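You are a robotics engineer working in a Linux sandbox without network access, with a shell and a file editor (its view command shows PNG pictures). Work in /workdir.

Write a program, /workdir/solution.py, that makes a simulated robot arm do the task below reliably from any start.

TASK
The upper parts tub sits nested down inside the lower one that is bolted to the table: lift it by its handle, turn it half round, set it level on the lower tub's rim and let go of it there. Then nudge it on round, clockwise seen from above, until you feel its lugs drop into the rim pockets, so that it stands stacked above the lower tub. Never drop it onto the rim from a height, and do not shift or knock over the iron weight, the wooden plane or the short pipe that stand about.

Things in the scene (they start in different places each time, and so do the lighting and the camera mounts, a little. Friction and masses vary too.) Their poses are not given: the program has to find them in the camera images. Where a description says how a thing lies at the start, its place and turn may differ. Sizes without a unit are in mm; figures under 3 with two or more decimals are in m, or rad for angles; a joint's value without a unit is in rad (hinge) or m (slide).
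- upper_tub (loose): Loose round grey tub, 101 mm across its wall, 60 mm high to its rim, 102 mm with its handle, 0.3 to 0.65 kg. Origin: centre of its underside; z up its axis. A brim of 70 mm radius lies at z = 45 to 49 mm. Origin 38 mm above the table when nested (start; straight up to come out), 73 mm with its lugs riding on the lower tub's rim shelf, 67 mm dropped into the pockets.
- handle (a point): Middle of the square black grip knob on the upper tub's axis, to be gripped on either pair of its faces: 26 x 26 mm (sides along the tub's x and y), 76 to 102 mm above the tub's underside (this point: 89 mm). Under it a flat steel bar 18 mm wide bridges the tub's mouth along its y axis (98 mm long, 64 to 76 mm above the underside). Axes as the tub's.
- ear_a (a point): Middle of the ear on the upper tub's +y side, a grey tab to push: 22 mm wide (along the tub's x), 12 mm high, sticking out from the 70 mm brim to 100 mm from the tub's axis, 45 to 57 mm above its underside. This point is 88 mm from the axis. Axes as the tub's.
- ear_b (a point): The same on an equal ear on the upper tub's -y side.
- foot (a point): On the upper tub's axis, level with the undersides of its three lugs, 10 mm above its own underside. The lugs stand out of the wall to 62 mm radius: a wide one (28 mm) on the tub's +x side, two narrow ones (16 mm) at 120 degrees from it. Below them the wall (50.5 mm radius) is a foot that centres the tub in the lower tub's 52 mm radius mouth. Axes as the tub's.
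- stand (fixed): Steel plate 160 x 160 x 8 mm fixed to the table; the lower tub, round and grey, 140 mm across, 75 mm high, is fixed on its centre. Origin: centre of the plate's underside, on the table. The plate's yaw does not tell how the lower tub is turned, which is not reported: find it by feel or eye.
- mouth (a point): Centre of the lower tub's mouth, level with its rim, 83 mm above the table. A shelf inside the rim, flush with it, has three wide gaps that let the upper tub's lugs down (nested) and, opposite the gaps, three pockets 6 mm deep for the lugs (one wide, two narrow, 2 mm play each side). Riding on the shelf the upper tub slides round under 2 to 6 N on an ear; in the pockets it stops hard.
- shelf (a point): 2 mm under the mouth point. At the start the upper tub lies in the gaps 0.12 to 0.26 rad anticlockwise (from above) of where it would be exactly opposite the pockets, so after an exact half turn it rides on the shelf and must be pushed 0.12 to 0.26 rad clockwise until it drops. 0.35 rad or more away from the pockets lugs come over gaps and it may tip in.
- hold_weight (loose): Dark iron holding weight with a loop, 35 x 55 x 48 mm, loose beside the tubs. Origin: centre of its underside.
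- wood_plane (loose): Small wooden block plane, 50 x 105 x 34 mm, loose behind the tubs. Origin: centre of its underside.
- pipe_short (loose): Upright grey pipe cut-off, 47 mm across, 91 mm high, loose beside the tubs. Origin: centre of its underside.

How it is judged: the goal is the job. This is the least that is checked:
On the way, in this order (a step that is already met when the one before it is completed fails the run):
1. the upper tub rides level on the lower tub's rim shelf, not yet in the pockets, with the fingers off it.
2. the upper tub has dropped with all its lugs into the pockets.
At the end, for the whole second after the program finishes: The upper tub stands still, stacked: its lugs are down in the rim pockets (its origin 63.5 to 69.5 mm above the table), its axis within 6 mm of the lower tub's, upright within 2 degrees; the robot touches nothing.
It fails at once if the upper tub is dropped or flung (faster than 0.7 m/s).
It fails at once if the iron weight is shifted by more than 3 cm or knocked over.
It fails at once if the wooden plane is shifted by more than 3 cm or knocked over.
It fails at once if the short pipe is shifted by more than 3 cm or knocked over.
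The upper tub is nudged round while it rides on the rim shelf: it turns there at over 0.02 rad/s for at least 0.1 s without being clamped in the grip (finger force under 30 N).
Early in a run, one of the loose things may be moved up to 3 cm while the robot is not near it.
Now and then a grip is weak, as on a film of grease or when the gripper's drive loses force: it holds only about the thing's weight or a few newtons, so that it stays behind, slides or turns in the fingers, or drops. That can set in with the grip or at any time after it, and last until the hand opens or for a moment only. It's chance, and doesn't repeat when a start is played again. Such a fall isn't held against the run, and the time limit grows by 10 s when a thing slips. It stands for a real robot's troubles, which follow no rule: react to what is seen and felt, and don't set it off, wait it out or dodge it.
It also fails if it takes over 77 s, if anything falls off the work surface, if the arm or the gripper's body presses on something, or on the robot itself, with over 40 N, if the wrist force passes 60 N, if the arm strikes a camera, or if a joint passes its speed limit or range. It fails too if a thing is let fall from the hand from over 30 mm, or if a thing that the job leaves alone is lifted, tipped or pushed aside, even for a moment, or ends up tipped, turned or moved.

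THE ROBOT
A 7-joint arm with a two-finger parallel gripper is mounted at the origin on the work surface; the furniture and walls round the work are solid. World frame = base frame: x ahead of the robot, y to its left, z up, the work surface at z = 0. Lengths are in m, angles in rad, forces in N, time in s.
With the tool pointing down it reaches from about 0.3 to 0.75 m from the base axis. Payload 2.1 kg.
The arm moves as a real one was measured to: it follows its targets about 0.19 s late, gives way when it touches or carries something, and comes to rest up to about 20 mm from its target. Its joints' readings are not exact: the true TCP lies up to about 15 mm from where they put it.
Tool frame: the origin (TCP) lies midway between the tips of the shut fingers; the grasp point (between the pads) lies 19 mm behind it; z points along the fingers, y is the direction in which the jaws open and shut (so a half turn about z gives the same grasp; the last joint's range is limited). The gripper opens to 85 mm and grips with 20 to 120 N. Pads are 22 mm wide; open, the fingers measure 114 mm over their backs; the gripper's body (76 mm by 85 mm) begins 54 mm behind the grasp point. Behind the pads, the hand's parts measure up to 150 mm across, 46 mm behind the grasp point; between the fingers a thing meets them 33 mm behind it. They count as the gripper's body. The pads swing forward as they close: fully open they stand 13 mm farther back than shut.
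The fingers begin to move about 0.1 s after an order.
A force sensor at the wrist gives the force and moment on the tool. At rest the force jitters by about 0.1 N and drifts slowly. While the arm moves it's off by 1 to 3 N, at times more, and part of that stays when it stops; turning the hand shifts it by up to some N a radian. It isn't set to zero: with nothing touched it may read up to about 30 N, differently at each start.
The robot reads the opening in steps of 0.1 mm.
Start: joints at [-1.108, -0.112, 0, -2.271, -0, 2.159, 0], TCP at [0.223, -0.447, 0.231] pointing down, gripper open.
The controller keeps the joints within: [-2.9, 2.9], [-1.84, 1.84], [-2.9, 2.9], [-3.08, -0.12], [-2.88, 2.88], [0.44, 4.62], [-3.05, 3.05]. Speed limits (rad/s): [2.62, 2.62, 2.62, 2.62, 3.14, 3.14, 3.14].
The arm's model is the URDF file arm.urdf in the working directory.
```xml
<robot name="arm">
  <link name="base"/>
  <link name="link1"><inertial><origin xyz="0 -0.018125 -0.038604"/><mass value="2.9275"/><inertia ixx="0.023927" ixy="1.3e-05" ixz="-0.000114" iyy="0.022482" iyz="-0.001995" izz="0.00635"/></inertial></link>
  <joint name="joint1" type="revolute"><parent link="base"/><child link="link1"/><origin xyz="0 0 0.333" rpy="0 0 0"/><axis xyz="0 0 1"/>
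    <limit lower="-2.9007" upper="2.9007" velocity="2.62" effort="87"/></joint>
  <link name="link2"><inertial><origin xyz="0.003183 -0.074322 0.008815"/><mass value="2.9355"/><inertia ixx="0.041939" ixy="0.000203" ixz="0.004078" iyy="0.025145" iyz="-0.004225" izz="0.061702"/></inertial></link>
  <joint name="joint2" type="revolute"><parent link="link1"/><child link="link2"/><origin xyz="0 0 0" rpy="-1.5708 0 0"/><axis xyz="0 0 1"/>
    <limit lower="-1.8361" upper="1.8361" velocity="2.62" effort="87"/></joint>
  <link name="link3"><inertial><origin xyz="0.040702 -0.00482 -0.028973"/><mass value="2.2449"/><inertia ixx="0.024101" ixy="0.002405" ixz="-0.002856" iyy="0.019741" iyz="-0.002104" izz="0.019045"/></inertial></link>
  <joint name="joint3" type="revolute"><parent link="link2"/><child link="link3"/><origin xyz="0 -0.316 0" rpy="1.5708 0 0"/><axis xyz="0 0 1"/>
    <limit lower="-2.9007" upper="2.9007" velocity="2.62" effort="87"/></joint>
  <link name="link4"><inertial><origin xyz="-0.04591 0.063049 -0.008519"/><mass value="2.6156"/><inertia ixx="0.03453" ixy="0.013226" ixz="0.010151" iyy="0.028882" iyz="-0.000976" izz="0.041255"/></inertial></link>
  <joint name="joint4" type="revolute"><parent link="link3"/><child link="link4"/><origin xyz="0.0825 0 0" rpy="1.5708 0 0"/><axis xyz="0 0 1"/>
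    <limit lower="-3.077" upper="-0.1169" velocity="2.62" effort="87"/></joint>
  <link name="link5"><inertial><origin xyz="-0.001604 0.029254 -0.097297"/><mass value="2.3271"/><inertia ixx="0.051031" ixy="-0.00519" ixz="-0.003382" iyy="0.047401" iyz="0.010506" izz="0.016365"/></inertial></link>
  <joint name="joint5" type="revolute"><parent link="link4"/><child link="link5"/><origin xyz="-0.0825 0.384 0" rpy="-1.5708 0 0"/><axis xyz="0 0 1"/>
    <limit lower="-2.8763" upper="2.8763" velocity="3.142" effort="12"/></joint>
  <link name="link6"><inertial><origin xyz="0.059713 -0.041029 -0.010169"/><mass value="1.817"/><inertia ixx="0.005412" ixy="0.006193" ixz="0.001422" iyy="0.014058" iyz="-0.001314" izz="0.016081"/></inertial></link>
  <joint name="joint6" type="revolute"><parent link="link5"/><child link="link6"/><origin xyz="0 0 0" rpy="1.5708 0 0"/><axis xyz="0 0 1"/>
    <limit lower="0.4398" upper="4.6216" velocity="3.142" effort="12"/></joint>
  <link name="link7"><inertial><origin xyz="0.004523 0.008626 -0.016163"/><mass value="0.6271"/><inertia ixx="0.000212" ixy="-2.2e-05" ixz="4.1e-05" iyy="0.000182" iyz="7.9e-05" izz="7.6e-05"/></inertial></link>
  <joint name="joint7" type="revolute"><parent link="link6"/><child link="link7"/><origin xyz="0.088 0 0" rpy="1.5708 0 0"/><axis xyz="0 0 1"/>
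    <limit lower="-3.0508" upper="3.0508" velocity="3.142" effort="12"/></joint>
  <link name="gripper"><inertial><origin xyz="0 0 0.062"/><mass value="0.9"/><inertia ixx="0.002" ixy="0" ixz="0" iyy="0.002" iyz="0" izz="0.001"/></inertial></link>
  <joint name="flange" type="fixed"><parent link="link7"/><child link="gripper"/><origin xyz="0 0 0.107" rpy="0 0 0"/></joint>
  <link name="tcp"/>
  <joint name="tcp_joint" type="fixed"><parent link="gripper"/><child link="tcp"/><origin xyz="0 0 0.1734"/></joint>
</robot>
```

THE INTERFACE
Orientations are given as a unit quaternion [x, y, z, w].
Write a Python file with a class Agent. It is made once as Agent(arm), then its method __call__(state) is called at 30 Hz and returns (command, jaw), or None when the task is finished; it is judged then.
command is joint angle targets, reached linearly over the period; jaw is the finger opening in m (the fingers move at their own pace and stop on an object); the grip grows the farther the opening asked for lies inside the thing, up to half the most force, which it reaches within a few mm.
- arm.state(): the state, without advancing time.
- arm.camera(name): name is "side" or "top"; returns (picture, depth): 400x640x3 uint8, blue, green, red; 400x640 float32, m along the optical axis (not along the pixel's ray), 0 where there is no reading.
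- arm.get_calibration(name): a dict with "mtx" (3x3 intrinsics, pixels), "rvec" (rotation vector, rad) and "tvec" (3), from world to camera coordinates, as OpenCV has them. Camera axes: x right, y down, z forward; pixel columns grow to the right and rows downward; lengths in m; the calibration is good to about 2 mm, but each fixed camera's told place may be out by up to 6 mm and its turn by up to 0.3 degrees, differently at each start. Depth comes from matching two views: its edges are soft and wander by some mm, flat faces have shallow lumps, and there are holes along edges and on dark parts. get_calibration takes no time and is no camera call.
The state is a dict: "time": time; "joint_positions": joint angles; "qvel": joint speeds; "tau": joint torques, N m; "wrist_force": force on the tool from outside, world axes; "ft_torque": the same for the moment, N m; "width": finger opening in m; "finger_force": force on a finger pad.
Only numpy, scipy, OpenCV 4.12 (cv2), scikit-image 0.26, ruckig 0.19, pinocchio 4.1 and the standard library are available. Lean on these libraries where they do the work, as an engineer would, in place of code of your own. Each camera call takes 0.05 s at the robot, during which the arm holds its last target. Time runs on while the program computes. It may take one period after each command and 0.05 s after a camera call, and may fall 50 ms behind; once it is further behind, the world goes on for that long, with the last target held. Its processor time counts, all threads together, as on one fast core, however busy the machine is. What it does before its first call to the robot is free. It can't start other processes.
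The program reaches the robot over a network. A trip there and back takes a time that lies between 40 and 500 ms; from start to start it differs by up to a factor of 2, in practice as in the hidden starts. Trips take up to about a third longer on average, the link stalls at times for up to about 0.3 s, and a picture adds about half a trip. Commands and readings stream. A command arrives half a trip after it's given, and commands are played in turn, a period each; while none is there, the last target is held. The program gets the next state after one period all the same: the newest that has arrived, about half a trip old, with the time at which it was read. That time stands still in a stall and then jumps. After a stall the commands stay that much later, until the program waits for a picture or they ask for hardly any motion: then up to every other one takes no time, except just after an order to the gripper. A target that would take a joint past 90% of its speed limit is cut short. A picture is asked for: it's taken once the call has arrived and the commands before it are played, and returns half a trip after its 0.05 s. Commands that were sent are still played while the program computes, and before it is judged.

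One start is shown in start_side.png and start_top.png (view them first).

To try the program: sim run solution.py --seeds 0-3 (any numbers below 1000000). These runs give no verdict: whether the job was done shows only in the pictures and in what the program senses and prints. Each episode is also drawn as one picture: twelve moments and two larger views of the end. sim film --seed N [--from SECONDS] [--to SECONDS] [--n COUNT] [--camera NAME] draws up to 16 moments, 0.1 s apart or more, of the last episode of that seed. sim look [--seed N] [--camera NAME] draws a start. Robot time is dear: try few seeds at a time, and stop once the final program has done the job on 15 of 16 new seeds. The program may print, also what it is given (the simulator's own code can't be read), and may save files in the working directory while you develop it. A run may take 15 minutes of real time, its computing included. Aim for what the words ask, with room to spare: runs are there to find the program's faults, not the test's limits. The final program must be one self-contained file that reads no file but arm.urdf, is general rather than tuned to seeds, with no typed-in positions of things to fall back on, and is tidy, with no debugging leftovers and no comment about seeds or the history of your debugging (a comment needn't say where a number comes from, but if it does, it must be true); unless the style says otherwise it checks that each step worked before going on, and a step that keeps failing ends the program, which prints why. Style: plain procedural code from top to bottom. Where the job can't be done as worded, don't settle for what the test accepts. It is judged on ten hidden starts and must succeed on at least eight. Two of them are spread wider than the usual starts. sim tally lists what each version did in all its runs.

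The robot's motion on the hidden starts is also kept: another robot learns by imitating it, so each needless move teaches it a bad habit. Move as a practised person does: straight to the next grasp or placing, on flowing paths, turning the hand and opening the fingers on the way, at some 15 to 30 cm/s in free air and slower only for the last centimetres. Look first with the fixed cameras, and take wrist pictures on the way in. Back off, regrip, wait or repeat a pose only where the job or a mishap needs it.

View /workdir/start_side.png

View /workdir/start_top.png

```bash
cd /workdir; ls -la; sim --help; sim run --help; sim look --help; sim film --help; nproc; python3 -V
```

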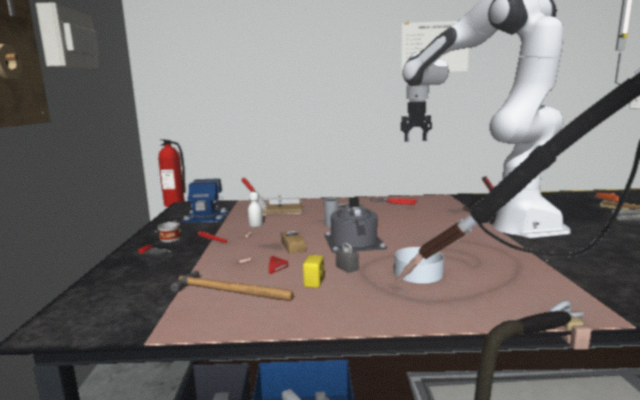

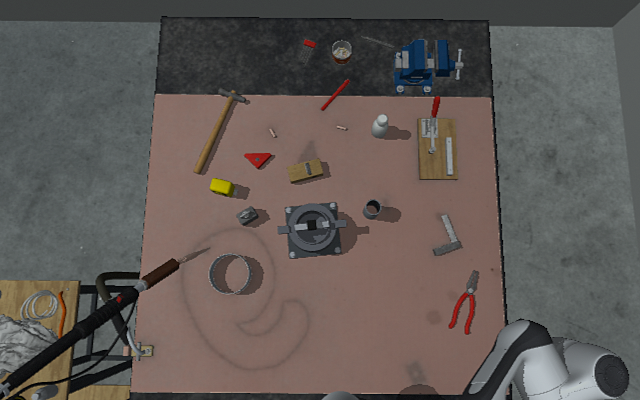

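```text
total 724
drwxr-xr-x  3 agent agent   4096 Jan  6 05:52 .
drwxr-xr-x 23 root  root    4096 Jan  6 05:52 ..
-rw-r--r--  1 agent agent   3548 Jan  1  1970 arm.urdf
drwxr-xr-x  2 agent agent   4096 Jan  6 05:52 pics
-rw-r--r--  1 agent agent 380662 Jan  1  1970 start_side.png
-rw-r--r--  1 agent agent 340865 Jan  1  1970 start_top.png
usage: sim [-h] {run,look,film,tally} ...

positional arguments:
  {run,look,film,tally}

options:
  -h, --help            show this help message and exit
usage: sim run [-h] [--seeds SEEDS] [--film] program

positional arguments:
  program

options:
  -h, --help     show this help message and exit
  --seeds SEEDS
  --film
usage: sim look [-h] [--seed SEED] [--camera CAMERA]

options:
  -h, --help       show this help message and exit
  --seed SEED
  --camera CAMERA
usage: sim film [-h] [--seed SEED] [--from START] [--to STOP] [--n N]
                [--camera CAMERA]

options:
  -h, --help       show this help message and exit
  --seed SEED
  --from START
  --to STOP
  --n N
  --camera CAMERA
4
Python 3.13.15
```

```bash
cd /workdir; mkdir -p data; cat > probe.py <<'E'
import numpy as np, pickle, os, time
class Agent:
    def __init__(s, arm):
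        s.arm=arm; s.n=0
    def __call__(s, st):
        d={'st':st}
        for c in ('top','side'):
            d[c]=[s.arm.camera(c) for _ in range(2)]; d[c+'_cal']=s.arm.get_calibration(c)
            print(s.arm.state()['time'])
        k=len(os.listdir('data'))
        pickle.dump(d,open(f'data/p{k}.pkl','wb'))
        print(k,st,d['top_cal'],d['side_cal'])
        return None
E
sim run probe.py --seeds 0-5; ls data pics; sim tally
```

```text
seed 0: ran (1.83 s)
  peaks (forces smoothed over 0.04 s; joint_speed as a share of its limit): {'wrist_N': 0.03, 'joint_speed': 0.0}
  printed:
    0.2417
    0.5083
    0 {'time': 0.0, 'joint_positions': array([-1.10800311e+00, -1.08860755e-01,  6.02394828e-06, -2.27013441e+00,
           -6.09793129e-08,  2.15930274e+00,  5.77234468e-06]), 'qvel': array([-0.00100125, -0.00036942, -0.00085452,  0.00021627,  0.00064872,
            0.00108312, -0.00037885]), 'tau': array([-8.41955305e-03, -2.71622004e+01, -1.20628176e-01,  2.29394870e+01,
            6.62447191e-01,  2.41703470e+00, -2.42796338e-02]), 'wrist_force': array([ 2.98257555,  5.56919862, -9.31798961]), 'ft_torque': array([ 0.16090711, -0.01262521,  0.04114189]), 'finger_force': 0.0, 'width': 0.085386} {'mtx': array([[453.85841625,   0.        , 328.8722107 ],
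           [  0.        , 453.85841625, 198.33656483],
           [  0.        ,   0.        ,   1.        ]]), 'rvec': array([ 2.1232431 , -2.11728567,  0.20899237]), 'tvec': array([0.05924712, 0.64178736, 1.29035448])} {'mtx': array([[426.46090245,   0.        , 317.82490969],
           [  0.        , 426.46090245, 203.59975661],
           [  0.        ,   0.        ,   1.        ]]), 'rvec': array([-0.03052542, -2.49150804,  1.91042643]), 'tvec': array([0.61718981, 0.07734291, 1.39831266])}
seed 1: ran (1.92 s)
  peaks (forces smoothed over 0.04 s; joint_speed as a share of its limit): {'wrist_N': 0.03, 'joint_speed': 0.0}
  printed:
    0.275
    0.5833
    2 {'time': 0.0, 'joint_positions': array([-1.10799939e+00, -1.08857339e-01,  8.26115837e-07, -2.27013812e+00,
            9.91892852e-07,  2.15931260e+00, -1.59462615e-06]), 'qvel': array([-8.50568842e-04,  1.32512683e-05,  1.11135350e-03,  1.10767043e-03,
            7.78059838e-04,  3.00990192e-04, -8.36492609e-05]), 'tau': array([-7.15948398e-03, -2.71528243e+01, -1.16120738e-01,  2.29506482e+01,
            6.70799311e-01,  2.42063578e+00, -2.44264385e-02]), 'wrist_force': array([ 0.78422699, -5.42571849, -2.40591127]), 'ft_torque': array([ 0.01445057, -0.00929705,  0.00046616]), 'finger_force': 0.0, 'width': 0.085386} {'mtx': array([[453.85841625,   0.        , 328.8722107 ],
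           [  0.        , 453.85841625, 198.33656483],
           [  0.        ,   0.        ,   1.        ]]), 'rvec': array([ 2.11487244, -2.15490789,  0.18726142]), 'tvec': array([0.05528896, 0.60790364, 1.3015197 ])} {'mtx': array([[426.46090245,   0.        , 317.82490969],
           [  0.        , 426.46090245, 203.59975661],
           [  0.        ,   0.        ,   1.        ]]), 'rvec': array([ 0.04523047,  2.50365503, -1.87796157]), 'tvec': array([0.61153293, 0.06883438, 1.42140448])}
seed 2: ran (2.01 s)
  peaks (forces smoothed over 0.04 s; joint_speed as a share of its limit): {'wrist_N': 0.03, 'joint_speed': 0.0}
  printed:
    0.3083
    0.6667
    3 {'time': 0.0, 'joint_positions': array([-1.10799437e+00, -1.08857211e-01,  3.22326357e-06, -2.27013476e+00,
           -3.06314958e-06,  2.15931559e+00,  8.89291783e-07]), 'qvel': array([ 0.00067148,  0.00042437,  0.00061634, -0.00053492,  0.00065086,
           -0.00022477, -0.00040216]), 'tau': array([-8.58870168e-03, -2.71614305e+01, -1.30134077e-01,  2.29393848e+01,
            6.65015876e-01,  2.41767104e+00, -3.44213798e-02]), 'wrist_force': array([-0.22445953, -1.97180294, -8.02743436]), 'ft_torque': array([ 0.06228649, -0.11029099,  0.02332677]), 'finger_force': 0.0, 'width': 0.085386} {'mtx': array([[453.85841625,   0.        , 328.8722107 ],
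           [  0.        , 453.85841625, 198.33656483],
           [  0.        ,   0.        ,   1.        ]]), 'rvec': array([ 2.08773891, -2.15080665,  0.19546717]), 'tvec': array([0.06771766, 0.62446947, 1.31978991])} {'mtx': array([[426.46090245,   0.        , 317.82490969],
           [  0.        , 426.46090245, 203.59975661],
           [  0.        ,   0.        ,   1.        ]]), 'rvec': array([-0.04508529, -2.49976012,  1.88934441]), 'tvec': array([0.63956869, 0.06804473, 1.40501536])}
seed 3: ran (1.96 s)
  peaks (forces smoothed over 0.04 s; joint_speed as a share of its limit): {'wrist_N': 0.03, 'joint_speed': 0.0}
  printed:
    0.2917
    0.625
    1 {'time': 0.0, 'joint_positions': array([-1.10799799e+00, -1.08857882e-01, -4.99384918e-07, -2.27013519e+00,
            6.00823222e-06,  2.15931064e+00,  2.06456610e-06]), 'qvel': array([ 0.00013362,  0.00062773, -0.00020451, -0.00029501,  0.00015165,
           -0.00110809, -0.00053653]), 'tau': array([ 9.30494541e-04, -2.71574266e+01, -1.25238913e-01,  2.29308220e+01,
            6.64772115e-01,  2.42311317e+00, -2.24696041e-02]), 'wrist_force': array([2.66409352, 0.07153382, 0.4094371 ]), 'ft_torque': array([-0.0056979 , -0.04029109,  0.01314588]), 'finger_force': 0.0, 'width': 0.085386} {'mtx': array([[453.85841625,   0.        , 328.8722107 ],
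           [  0.        , 453.85841625, 198.33656483],
           [  0.        ,   0.        ,   1.        ]]), 'rvec': array([ 2.11348666, -2.14062774,  0.18448916]), 'tvec': array([0.05666946, 0.62299876, 1.31987541])} {'mtx': array([[426.46090245,   0.        , 317.82490969],
           [  0.        , 426.46090245, 203.59975661],
           [  0.        ,   0.        ,   1.        ]]), 'rvec': array([-0.02908825,  2.4967429 , -1.87679693]), 'tvec': array([0.62334221, 0.09221241, 1.39698869])}
seed 4: ran (1.83 s)
  peaks (forces smoothed over 0.04 s; joint_speed as a share of its limit): {'wrist_N': 0.03, 'joint_speed': 0.0}
  printed:
    0.2417
    0.5083
    4 {'time': 0.0, 'joint_positions': array([-1.10799851e+00, -1.08857182e-01,  2.17078189e-06, -2.27013220e+00,
            1.76937329e-06,  2.15931038e+00, -6.02354555e-06]), 'qvel': array([-0.00026876, -0.00040024, -0.00047421,  0.00045928,  0.00054684,
           -0.00068755, -0.00053921]), 'tau': array([-5.22392157e-03, -2.71690187e+01, -1.28665248e-01,  2.29411042e+01,
            6.60506806e-01,  2.43001450e+00, -3.66927414e-02]), 'wrist_force': array([-6.7236018 , -0.63716619, -1.99078286]), 'ft_torque': array([-0.01783456,  0.17437582,  0.06258237]), 'finger_force': 0.0, 'width': 0.085386} {'mtx': array([[453.85841625,   0.        , 328.8722107 ],
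           [  0.        , 453.85841625, 198.33656483],
           [  0.        ,   0.        ,   1.        ]]), 'rvec': array([ 2.08662769, -2.1548585 ,  0.21521129]), 'tvec': array([0.05944348, 0.64265455, 1.28143933])} {'mtx': array([[426.46090245,   0.        , 317.82490969],
           [  0.        , 426.46090245, 203.59975661],
           [  0.        ,   0.        ,   1.        ]]), 'rvec': array([-0.03360512,  2.48688876, -1.89117672]), 'tvec': array([0.63314852, 0.11522938, 1.40525244])}
seed 5: ran (1.99 s)
  peaks (forces smoothed over 0.04 s; joint_speed as a share of its limit): {'wrist_N': 0.03, 'joint_speed': 0.0}
  printed:
    0.3083
    0.65
    5 {'time': 0.0, 'joint_positions': array([-1.10799770e+00, -1.08861134e-01,  1.20164412e-06, -2.27014087e+00,
            2.47740347e-06,  2.15930570e+00, -7.15241411e-06]), 'qvel': array([-0.00047624, -0.00085605,  0.00031217,  0.00020021,  0.00060584,
           -0.00178072, -0.00113662]), 'tau': array([-1.31316932e-03, -2.71712960e+01, -1.20071894e-01,  2.29265062e+01,
            6.58814864e-01,  2.41534250e+00, -2.04533848e-02]), 'wrist_force': array([ 1.20647829, -6.52577249, -1.30055274]), 'ft_torque': array([-0.44319714, -0.04383038, -0.16949758]), 'finger_force': 0.0, 'width': 0.085386} {'mtx': array([[453.85841625,   0.        , 328.8722107 ],
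           [  0.        , 453.85841625, 198.33656483],
           [  0.        ,   0.        ,   1.        ]]), 'rvec': array([ 2.07471547, -2.15563761,  0.21444256]), 'tvec': array([0.06948447, 0.62992044, 1.31223257])} {'mtx': array([[426.46090245,   0.        , 317.82490969],
           [  0.        , 426.46090245, 203.59975661],
           [  0.        ,   0.        ,   1.        ]]), 'rvec': array([ 0.06848346,  2.50305742, -1.8862269 ]), 'tvec': array([0.6165877 , 0.05480584, 1.41076227])}
6 run
data:
p0.pkl
p1.pkl
p2.pkl
p3.pkl
p4.pkl
p5.pkl

pics:
version 1, probe.py: 6 runs, on seeds 0-5; peak wrist force 0 N, highest fall 0 mm, largest shift of a thing to be left alone 0 mm
The program as it stands hasn't run.
```

```bash
cd /workdir; cat > view.py <<'E'
import numpy as np, pickle, cv2
def cloud(dep,cal):
    K=cal['mtx'];R=cv2.Rodrigues(cal['rvec'])[0]
    v,u=np.indices(dep.shape)
    P=np.stack([(u-K[0,2])/K[0,0]*dep,(v-K[1,2])/K[1,1]*dep,dep],-1)
    return (P-cal['tvec'])@R
def proj(p,cal):
    return cv2.projectPoints(np.array(p,float).reshape(-1,3),cal['rvec'],cal['tvec'],cal['mtx'],None)[0].reshape(-1,2)
if __name__=='__main__':
  for cam in('top','side'):
    rows=[]
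    for k in range(6):
        d=pickle.load(open(f'data/p{k}.pkl','rb'))
        im,dep=d[cam][0];cal=d[cam+'_cal']
        R=cv2.Rodrigues(cal['rvec'])[0];print(cam,-R.T@cal['tvec'])
        P=cloud(dep,cal)
        u,v=proj([0.53,0,0.07],cal)[0].astype(int)
        sl=np.s_[v-60:v+60,u-80:u+80]
        z=cv2.applyColorMap(np.clip((P[...,2]+.01)/.16*255,0,255).astype('u1'),cv2.COLORMAP_TURBO);z[dep==0]=0
        rows.append(cv2.resize(np.hstack([im[sl],z[sl]]),None,fx=3,fy=3,interpolation=cv2.INTER_NEAREST))
    cv2.imwrite(f'{cam}.png',np.hstack([np.vstack(rows[:3]),np.vstack(rows[3:])]))
E
python3 view.py
```

View /workdir/top.png

View /workdir/side.png

```text
top [0.38031792 0.06357304 1.38986786]
top [0.38161638 0.04493176 1.40916998]
top [0.38009415 0.05288245 1.38538411]
top [0.36636607 0.04535788 1.41425308]
top [0.38228422 0.05108917 1.38198185]
top [0.35670335 0.0512737  1.41199005]
side [0.63033565 1.32140422 0.44581538]
side [0.62994964 1.31888644 0.46080153]
side [0.64791796 1.32639582 0.46901795]
side [0.65299703 1.32134317 0.46410502]
side [0.63693508 1.32766622 0.46958004]
side [0.65887379 1.31620182 0.45489818]
```

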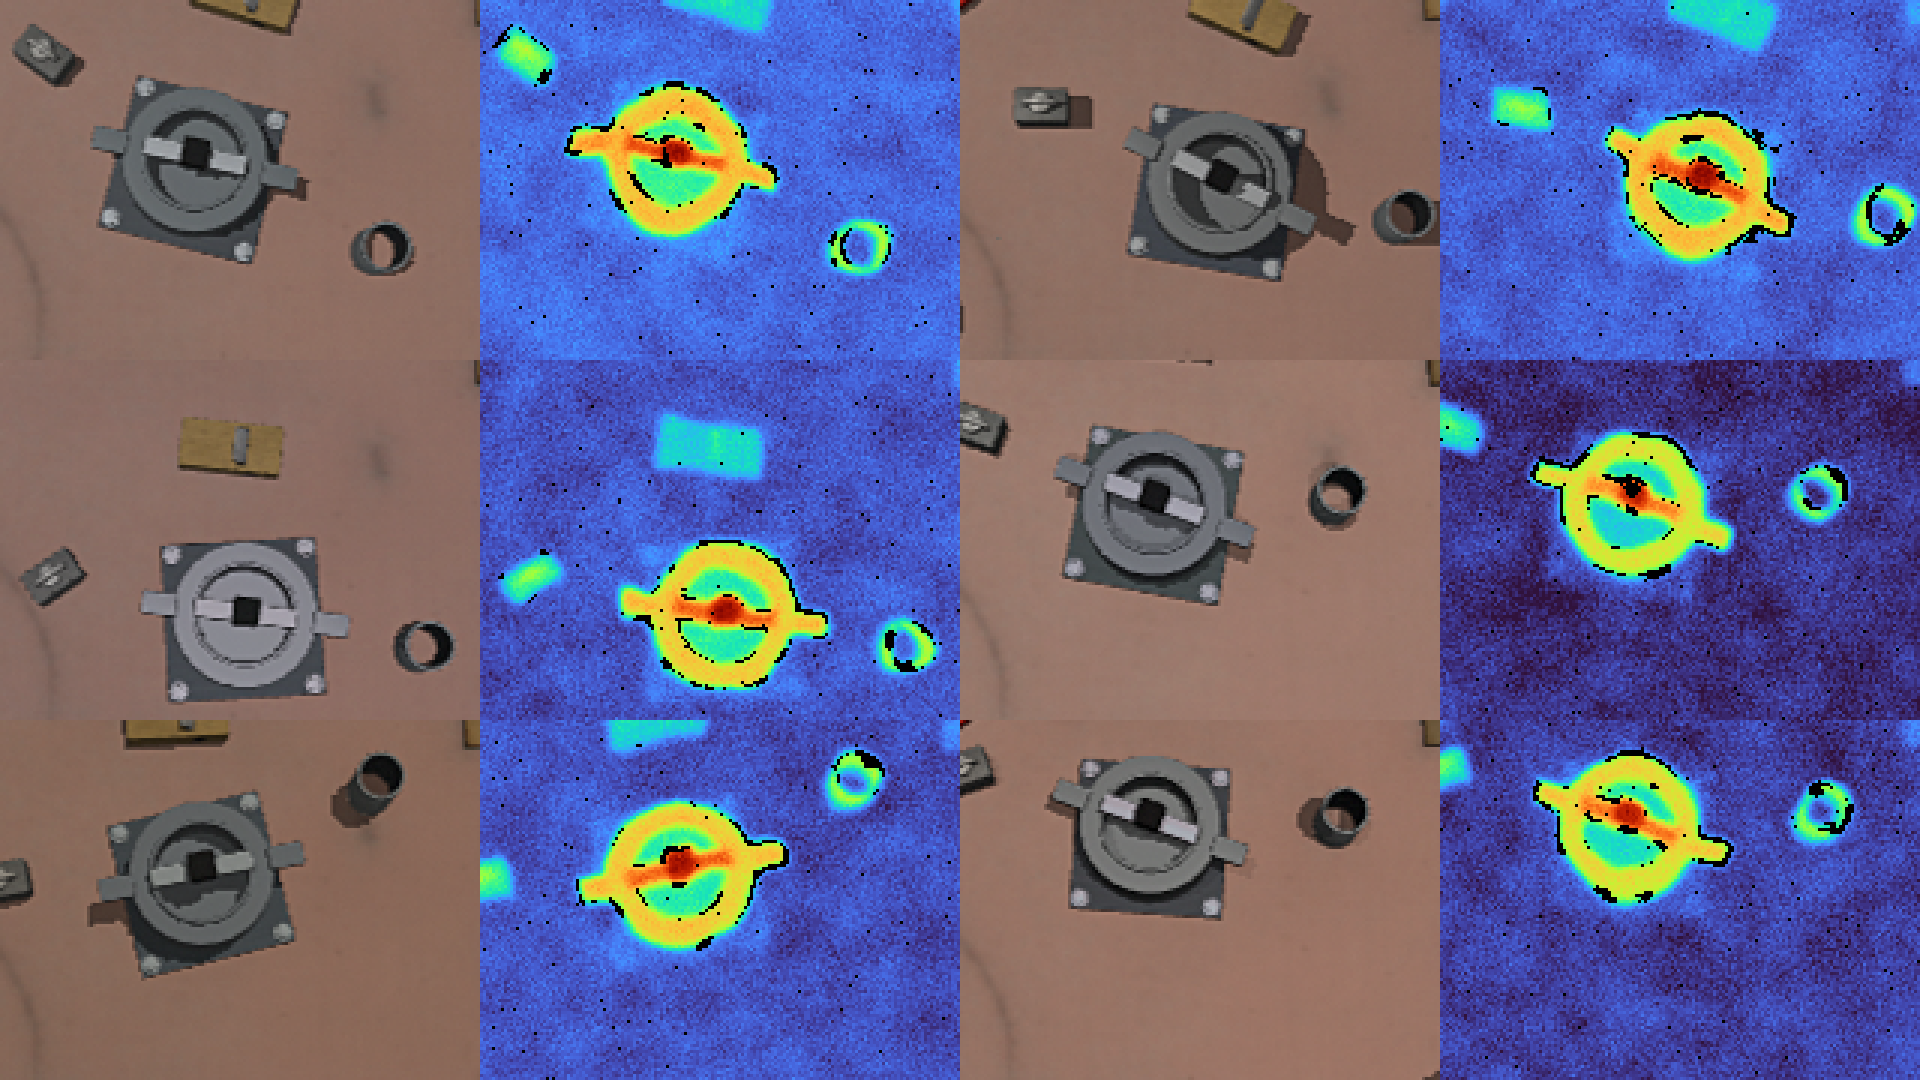

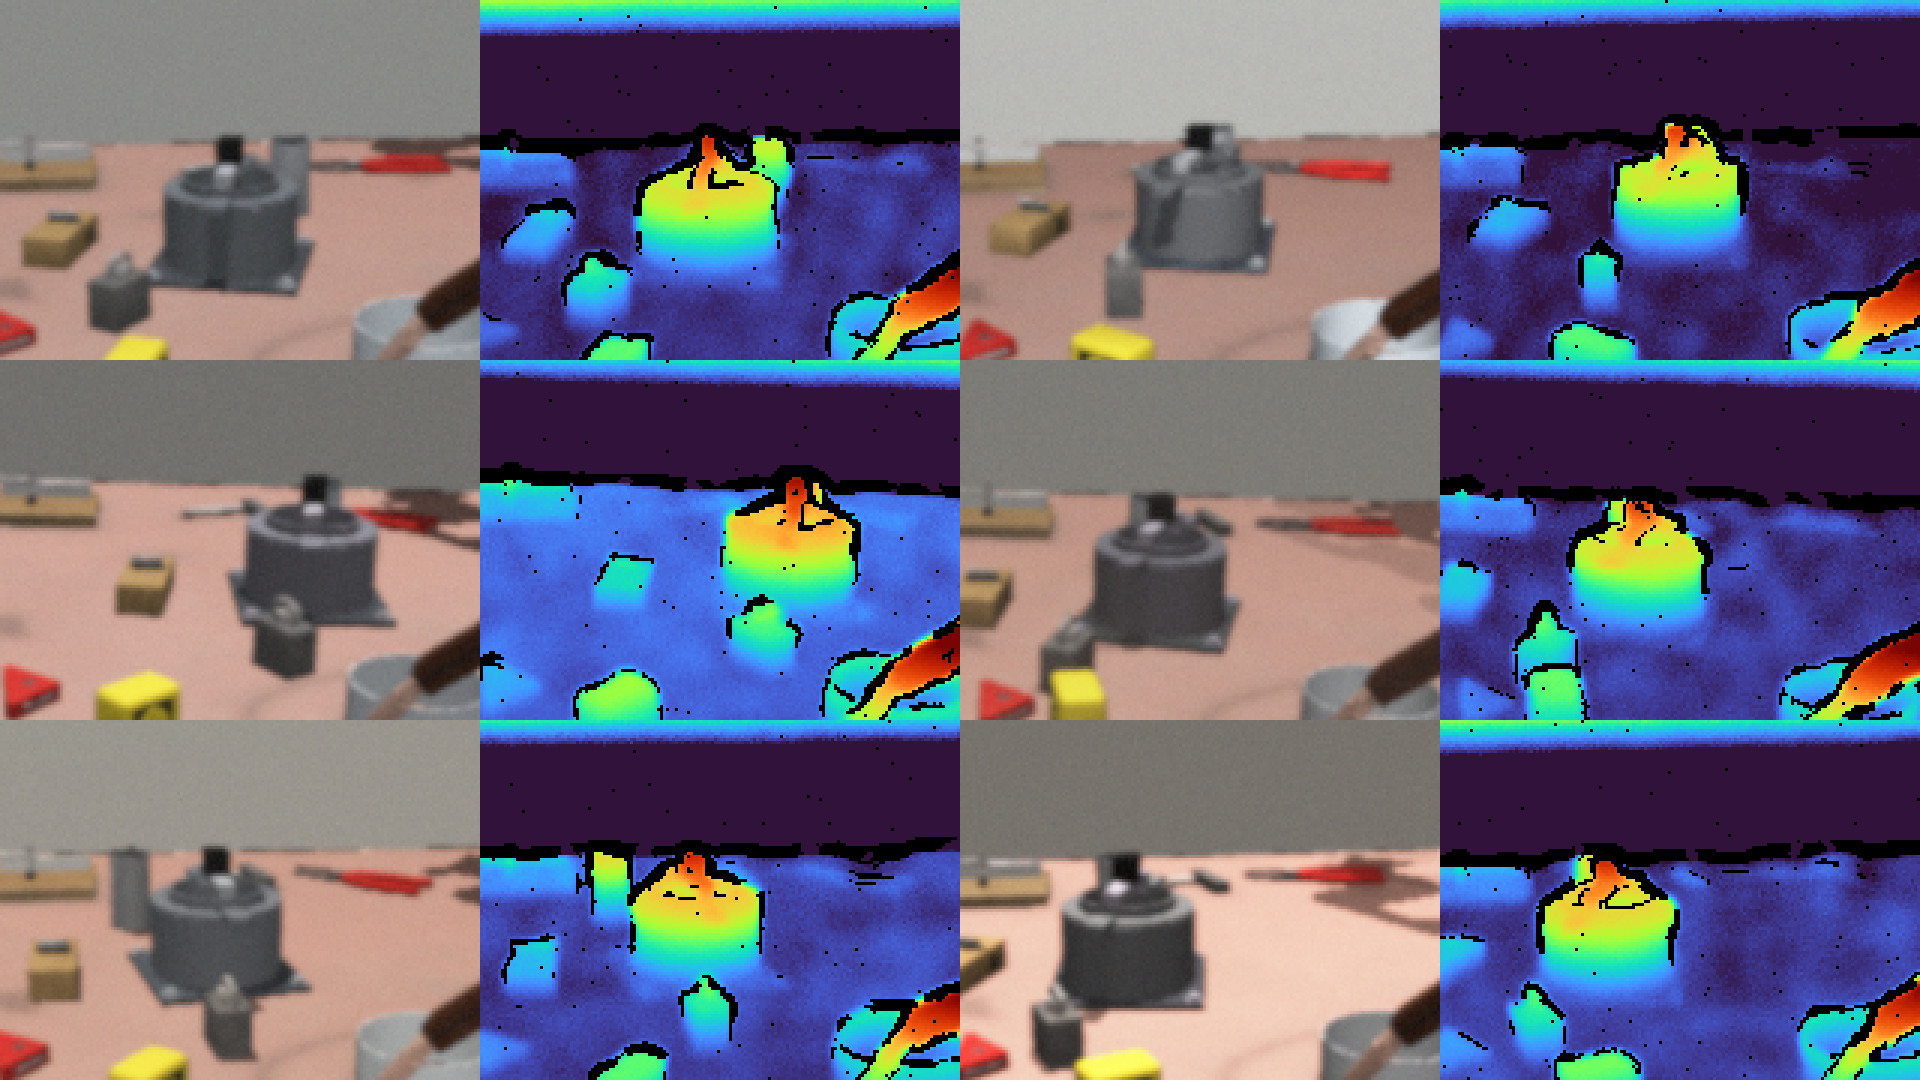

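```bash
cd /workdir; cat > vis.py <<'E'
import numpy as np, cv2, pickle, time
from scipy import ndimage, optimize
from view import cloud, proj
def rotz(a): return np.array([[np.cos(a),-np.sin(a),0],[np.sin(a),np.cos(a),0],[0,0,1]])
CELL=0.003
def coarse(dep,cal):
    P=cloud(dep,cal)[dep>0]
    P=P[(np.hypot(P[:,0],P[:,1])<0.9)&(P[:,0]>0.15)]
    z0=np.median(P[np.abs(P[:,2])<0.025,2])
    h=P[:,2]-z0
    lo=np.array([0.15,-0.6]);n=(250,400)
    def ras(m):
        g=np.histogram2d(P[m,0],P[m,1],n,[(lo[0],lo[0]+n[0]*CELL),(lo[1],lo[1]+n[1]*CELL)])[0]
        return np.minimum(g,1).astype('f4')
    hi=ras((h>0.06)&(h<0.15))
    x,y=np.mgrid[-36:37,-36:37]*CELL; r=np.hypot(x,y)
    k=((r>0.05)&(r<0.07)).astype('f4');k/=k.sum()
    k2=((r>0.076)&(r<0.1)).astype('f4');k2/=k2.sum()
    s=cv2.filter2D(hi,-1,k-k2)
    i=np.unravel_index(s.argmax(),s.shape)
    c=lo+(np.array(i)+.5)*CELL
    d=P[:,:2]-c;r=np.hypot(*d.T)
    m=(r>0.078)&(r<0.1)&(h>0.06)&(h<0.15)
    yaw=np.angle(np.exp(2j*np.arctan2(d[m,1],d[m,0])).sum())/2
    yaw=(yaw)%np.pi-np.pi/2
    return c,yaw,z0,s.max()
def outline():
    pts=[];nr=[]
    def line(a,b,z,n):
        a=np.array(a);b=np.array(b);t=(b-a)/np.linalg.norm(b-a)
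        for s in (np.arange(n)+.5)/n: pts.append([*(a+s*(b-a)),z]);nr.append([t[0],t[1],0])
    for a in np.arange(0,2*np.pi,np.pi/30):
        if abs(np.cos(a))>0.25: pts.append([70*np.cos(a),70*np.sin(a),49]);nr.append([-np.sin(a),np.cos(a),0])
    for s in(1,-1):
        line((-11,s*100),(11,s*100),57,5);line((-13,s*13),(13,s*13),102,5);line((s*13,-13),(s*13,13),102,5)
        for t in(1,-1):
            line((t*11,s*72),(t*11,s*99),57,9);line((t*9,s*18),(t*9,s*47),76,8)
    return np.array(pts)/1000,np.array(nr)
OP,OT=outline()
def refine(im,cal,c,yaw,z):
    f=im.astype('f4');f=np.log(f+15)
    f=cv2.GaussianBlur(f,(0,0),0.7)
    def score(p):
        R=rotz(yaw+p[2]/70);X=OP@R.T+[c[0]+p[0]/1000,c[1]+p[1]/1000,z]
        a=proj(X,cal);t=proj(X+OT@R.T*1e-3,cal)-a;n=t[:,::-1]*[1,-1]/np.linalg.norm(t,axis=1)[:,None]
        g=[ndimage.map_coordinates(f[...,k],(a+.7*n).T[::-1],order=1)-ndimage.map_coordinates(f[...,k],(a-.7*n).T[::-1],order=1) for k in range(3)]
        g=np.array(g);ch=g-g.mean(0)
        return -np.sqrt(np.linalg.norm(g,axis=0)+3*np.linalg.norm(ch,axis=0)).mean()
    r=optimize.minimize(score,[0,0,0],method='Nelder-Mead',options=dict(initial_simplex=np.vstack([[0,0,0],2*np.eye(3)]),xatol=.05,fatol=1e-3))
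    return c+r.x[:2]/1000,yaw+r.x[2]/70,r.fun
if __name__=='__main__':
  rows=[]
  for k in range(6):
    d=pickle.load(open(f'data/p{k}.pkl','rb'));cal=d['top_cal']
    for im,dep in d['top']:
        t=time.time();c,yaw,z0,s=coarse(dep,cal);c2,y2,f=refine(im,cal,c,yaw,z0+.038)
        print(k,c.round(4),round(yaw,3),round(z0,4),round(s,2),c2.round(4),round(y2,3),round(f,2),round(time.time()-t,3))
    a=proj(OP@rotz(y2).T+[*c2,z0+.038],cal);u,v=a.mean(0).astype(int)
    o=cv2.resize(im[v-40:v+40,u-45:u+45],None,fx=7,fy=7,interpolation=cv2.INTER_CUBIC)
    for p in a: cv2.circle(o,tuple(((p-[u-45,v-40]+.5)*7).astype(int)),1,(0,255,0),-1)
    rows.append(o)
    for cam in('top','side'):
        a,b=d[cam][0][1],d[cam][1][1];m=(a>0)&(b>0)&(a<1.6);df=np.where(m,np.clip(a-b,-.02,.02),0)
        print('   ',cam,df[m].std(),cv2.blur(df,(9,9))[m].std())
  cv2.imwrite('o.png',np.vstack([np.hstack(rows[:3]),np.hstack(rows[3:])]))
E
python3 vis.py
```

View /workdir/o.png

```text
0 [0.5505 0.0465] -0.187 0.0099 0.73 [0.5497 0.0475] -0.208 -0.86 0.167
0 [0.5505 0.0495] -0.194 0.0098 0.73 [0.5498 0.0475] -0.208 -0.86 0.141
    top 0.004919585 0.0016640895
    side 0.0054646237 0.0028182156
1 [0.4575 0.0015] -0.14 0.0052 0.82 [0.4587 0.0006] -0.133 -0.83 0.153
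1 [0.4575 0.0015] -0.138 0.0052 0.8 [0.4587 0.0006] -0.133 -0.83 0.087
    top 0.005001031 0.0016922237
    side 0.005459494 0.0028116999
2 [0.5595 0.0405] 0.177 0.0047 0.77 [0.5581 0.0401] 0.171 -0.85 0.093
2 [0.5595 0.0405] 0.159 0.0047 0.8 [0.5581 0.0401] 0.171 -0.85 0.081
    top 0.0048898193 0.0016521986
    side 0.005337358 0.0026518588
3 [ 0.5265 -0.0135] -0.51 0.0076 0.74 [ 0.5286 -0.016 ] -0.484 -0.9 0.097
3 [ 0.5295 -0.0165] -0.498 0.0076 0.73 [ 0.5286 -0.0161] -0.485 -0.9 0.09
    top 0.0050303554 0.0017680632
    side 0.005418753 0.0027890084
4 [0.5685 0.0465] -0.385 -0.003 0.71 [0.5675 0.0456] -0.387 -0.91 0.098
4 [0.5685 0.0465] -0.384 -0.0031 0.76 [0.5675 0.0456] -0.387 -0.91 0.091
    top 0.004926117 0.0016753132
    side 0.0054027378 0.0027015808
5 [0.6105 0.0495] -0.381 0.0007 0.75 [0.6106 0.0487] -0.386 -0.97 0.099
5 [0.6105 0.0495] -0.369 0.0006 0.74 [0.6106 0.0488] -0.386 -0.97 0.1
    top 0.0050453413 0.0016789414
    side 0.00543587 0.0028743949
```

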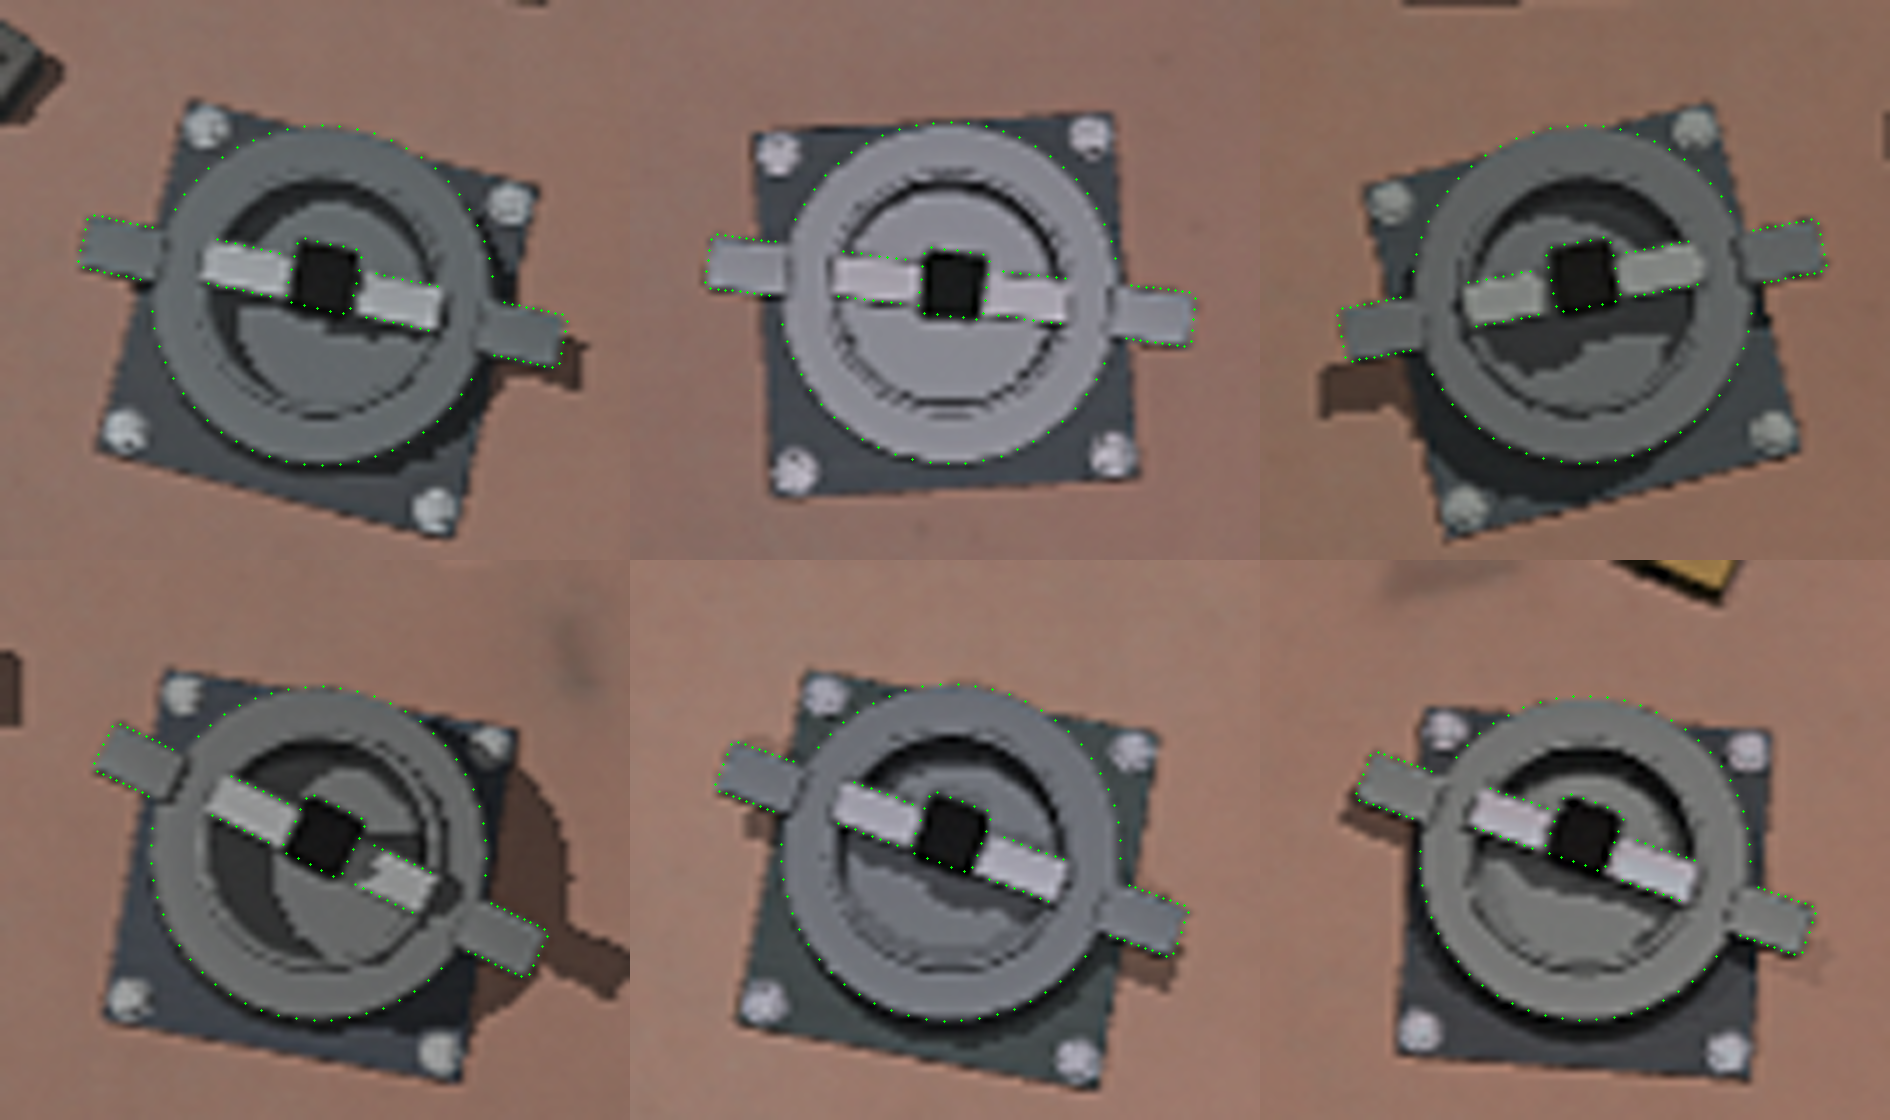

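```bash
cd /workdir; cat > kin.py <<'E'
import numpy as np, pinocchio as pin
M=pin.buildModelFromUrdf('arm.urdf');D=M.createData();F=M.getFrameId('tcp')
def fk(q):
    pin.framesForwardKinematics(M,D,np.asarray(q));return D.oMf[F].translation.copy(),D.oMf[F].rotation.copy()
def jac(q): return pin.computeFrameJacobian(M,D,np.asarray(q),F,pin.LOCAL_WORLD_ALIGNED).copy()
def down(y): return np.array([[np.cos(y),np.sin(y),0],[np.sin(y),-np.cos(y),0],[0,0,-1]])
def ik(p,y,q):
    q=q.copy();k=[0,1,3,4,5,6]
    for _ in range(20):
        a,R=fk(q);e=np.r_[p-a,pin.log3(down(y)@R.T)]
        if np.abs(e).max()<1e-6:break
        q[k]+=np.linalg.solve(jac(q)[:,k],e)
    return q
E
(cat kin.py; sed -n '1,/^if __name__/p' view.py | grep -v __name__; sed -n '1,/^if __name__/p' vis.py | grep -v __name__ | grep -v 'from view'; cat <<'E'
import os
def job(a):
    arm=a.arm;L=a.L
    def pic(n):
        L['pics'].append(dict(n=n,side=arm.camera('side'),top=arm.camera('top'),st=arm.state()))
    pic('start');L['cal']={c:arm.get_calibration(c) for c in('top','side')}
    im,dep=L['pics'][0]['top'];c,yaw,z0,s=coarse(dep,L['cal']['top']);c,yaw,_=refine(im,L['cal']['top'],c,yaw,z0+.038)
    L['tub']=(c,yaw,z0)
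    S=dict(q=np.array([-1.108,-0.112,0,-2.271,0,2.159,0]),j=.085);S['x']=np.r_[fk(S['q'])[0],-1.108]
    def mv(x,T,w=0):
        x0=S['x'];n=int(T*30)
        for i in range(1,n+1+int(w*30)):
            s=min(i/n,1);s=s**3*(10-15*s+6*s*s);S['x']=x0+s*(np.array(x)-x0);S['q']=ik(S['x'][:3],S['x'][3],S['q'])
            yield S['q'],S['j']
    S['j']=.06
    x=np.r_[c,.175,yaw-np.pi/2]
    yield from mv(x,2.5,1);pic('h')
    x[3]+=np.pi/2;yield from mv(x,1.5,.6);pic('h2')
    x[3]+=np.pi/2;yield from mv(x,1.5,.6);pic('h3')
    for d in([0,0,.03],[0,0,-.03],[.015,0,0],[-.015,0,0],[0,.015,0],[0,-.015,0]):
        x[:3]+=d;yield from mv(x,1,.6)
    S['j']=0.0;yield from mv(x,1,0);pic('h4')
class Agent:
    def __init__(s,arm): s.arm=arm;s.L=dict(pics=[],log=[]);s.g=job(s)
    def __call__(s,st):
        r=next(s.g,None)
        if r is None:
            pickle.dump(s.L,open('data/e_%.4f.pkl'%s.L['tub'][0][0],'wb'));return
        s.L['log'].append((st,r[0].copy(),r[1]));return r
E
) > exp1.py; sim run exp1.py --seeds 0-2; ls data pics
```

```text
seed 0: ran (20.95 s)
  peaks (forces smoothed over 0.04 s; joint_speed as a share of its limit): {'wrist_N': 1.01, 'joint_speed': 0.6}
seed 1: ran (21.16 s)
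  peaks (forces smoothed over 0.04 s; joint_speed as a share of its limit): {'wrist_N': 1.02, 'joint_speed': 0.6}
seed 2: ran (21.4 s)
  peaks (forces smoothed over 0.04 s; joint_speed as a share of its limit): {'wrist_N': 0.9, 'joint_speed': 0.6}
seed 0 drawn, picture: /workdir/pics/film_9_0.png
seed 1 drawn, picture: /workdir/pics/film_9_1.png
seed 2 drawn, picture: /workdir/pics/film_9_2.png
3 run
data:
e_0.5286.pkl
e_0.5498.pkl
e_0.5581.pkl
p0.pkl
p1.pkl
p2.pkl
p3.pkl
p4.pkl
p5.pkl

pics:
film_9_0.png
film_9_1.png
film_9_2.png
```

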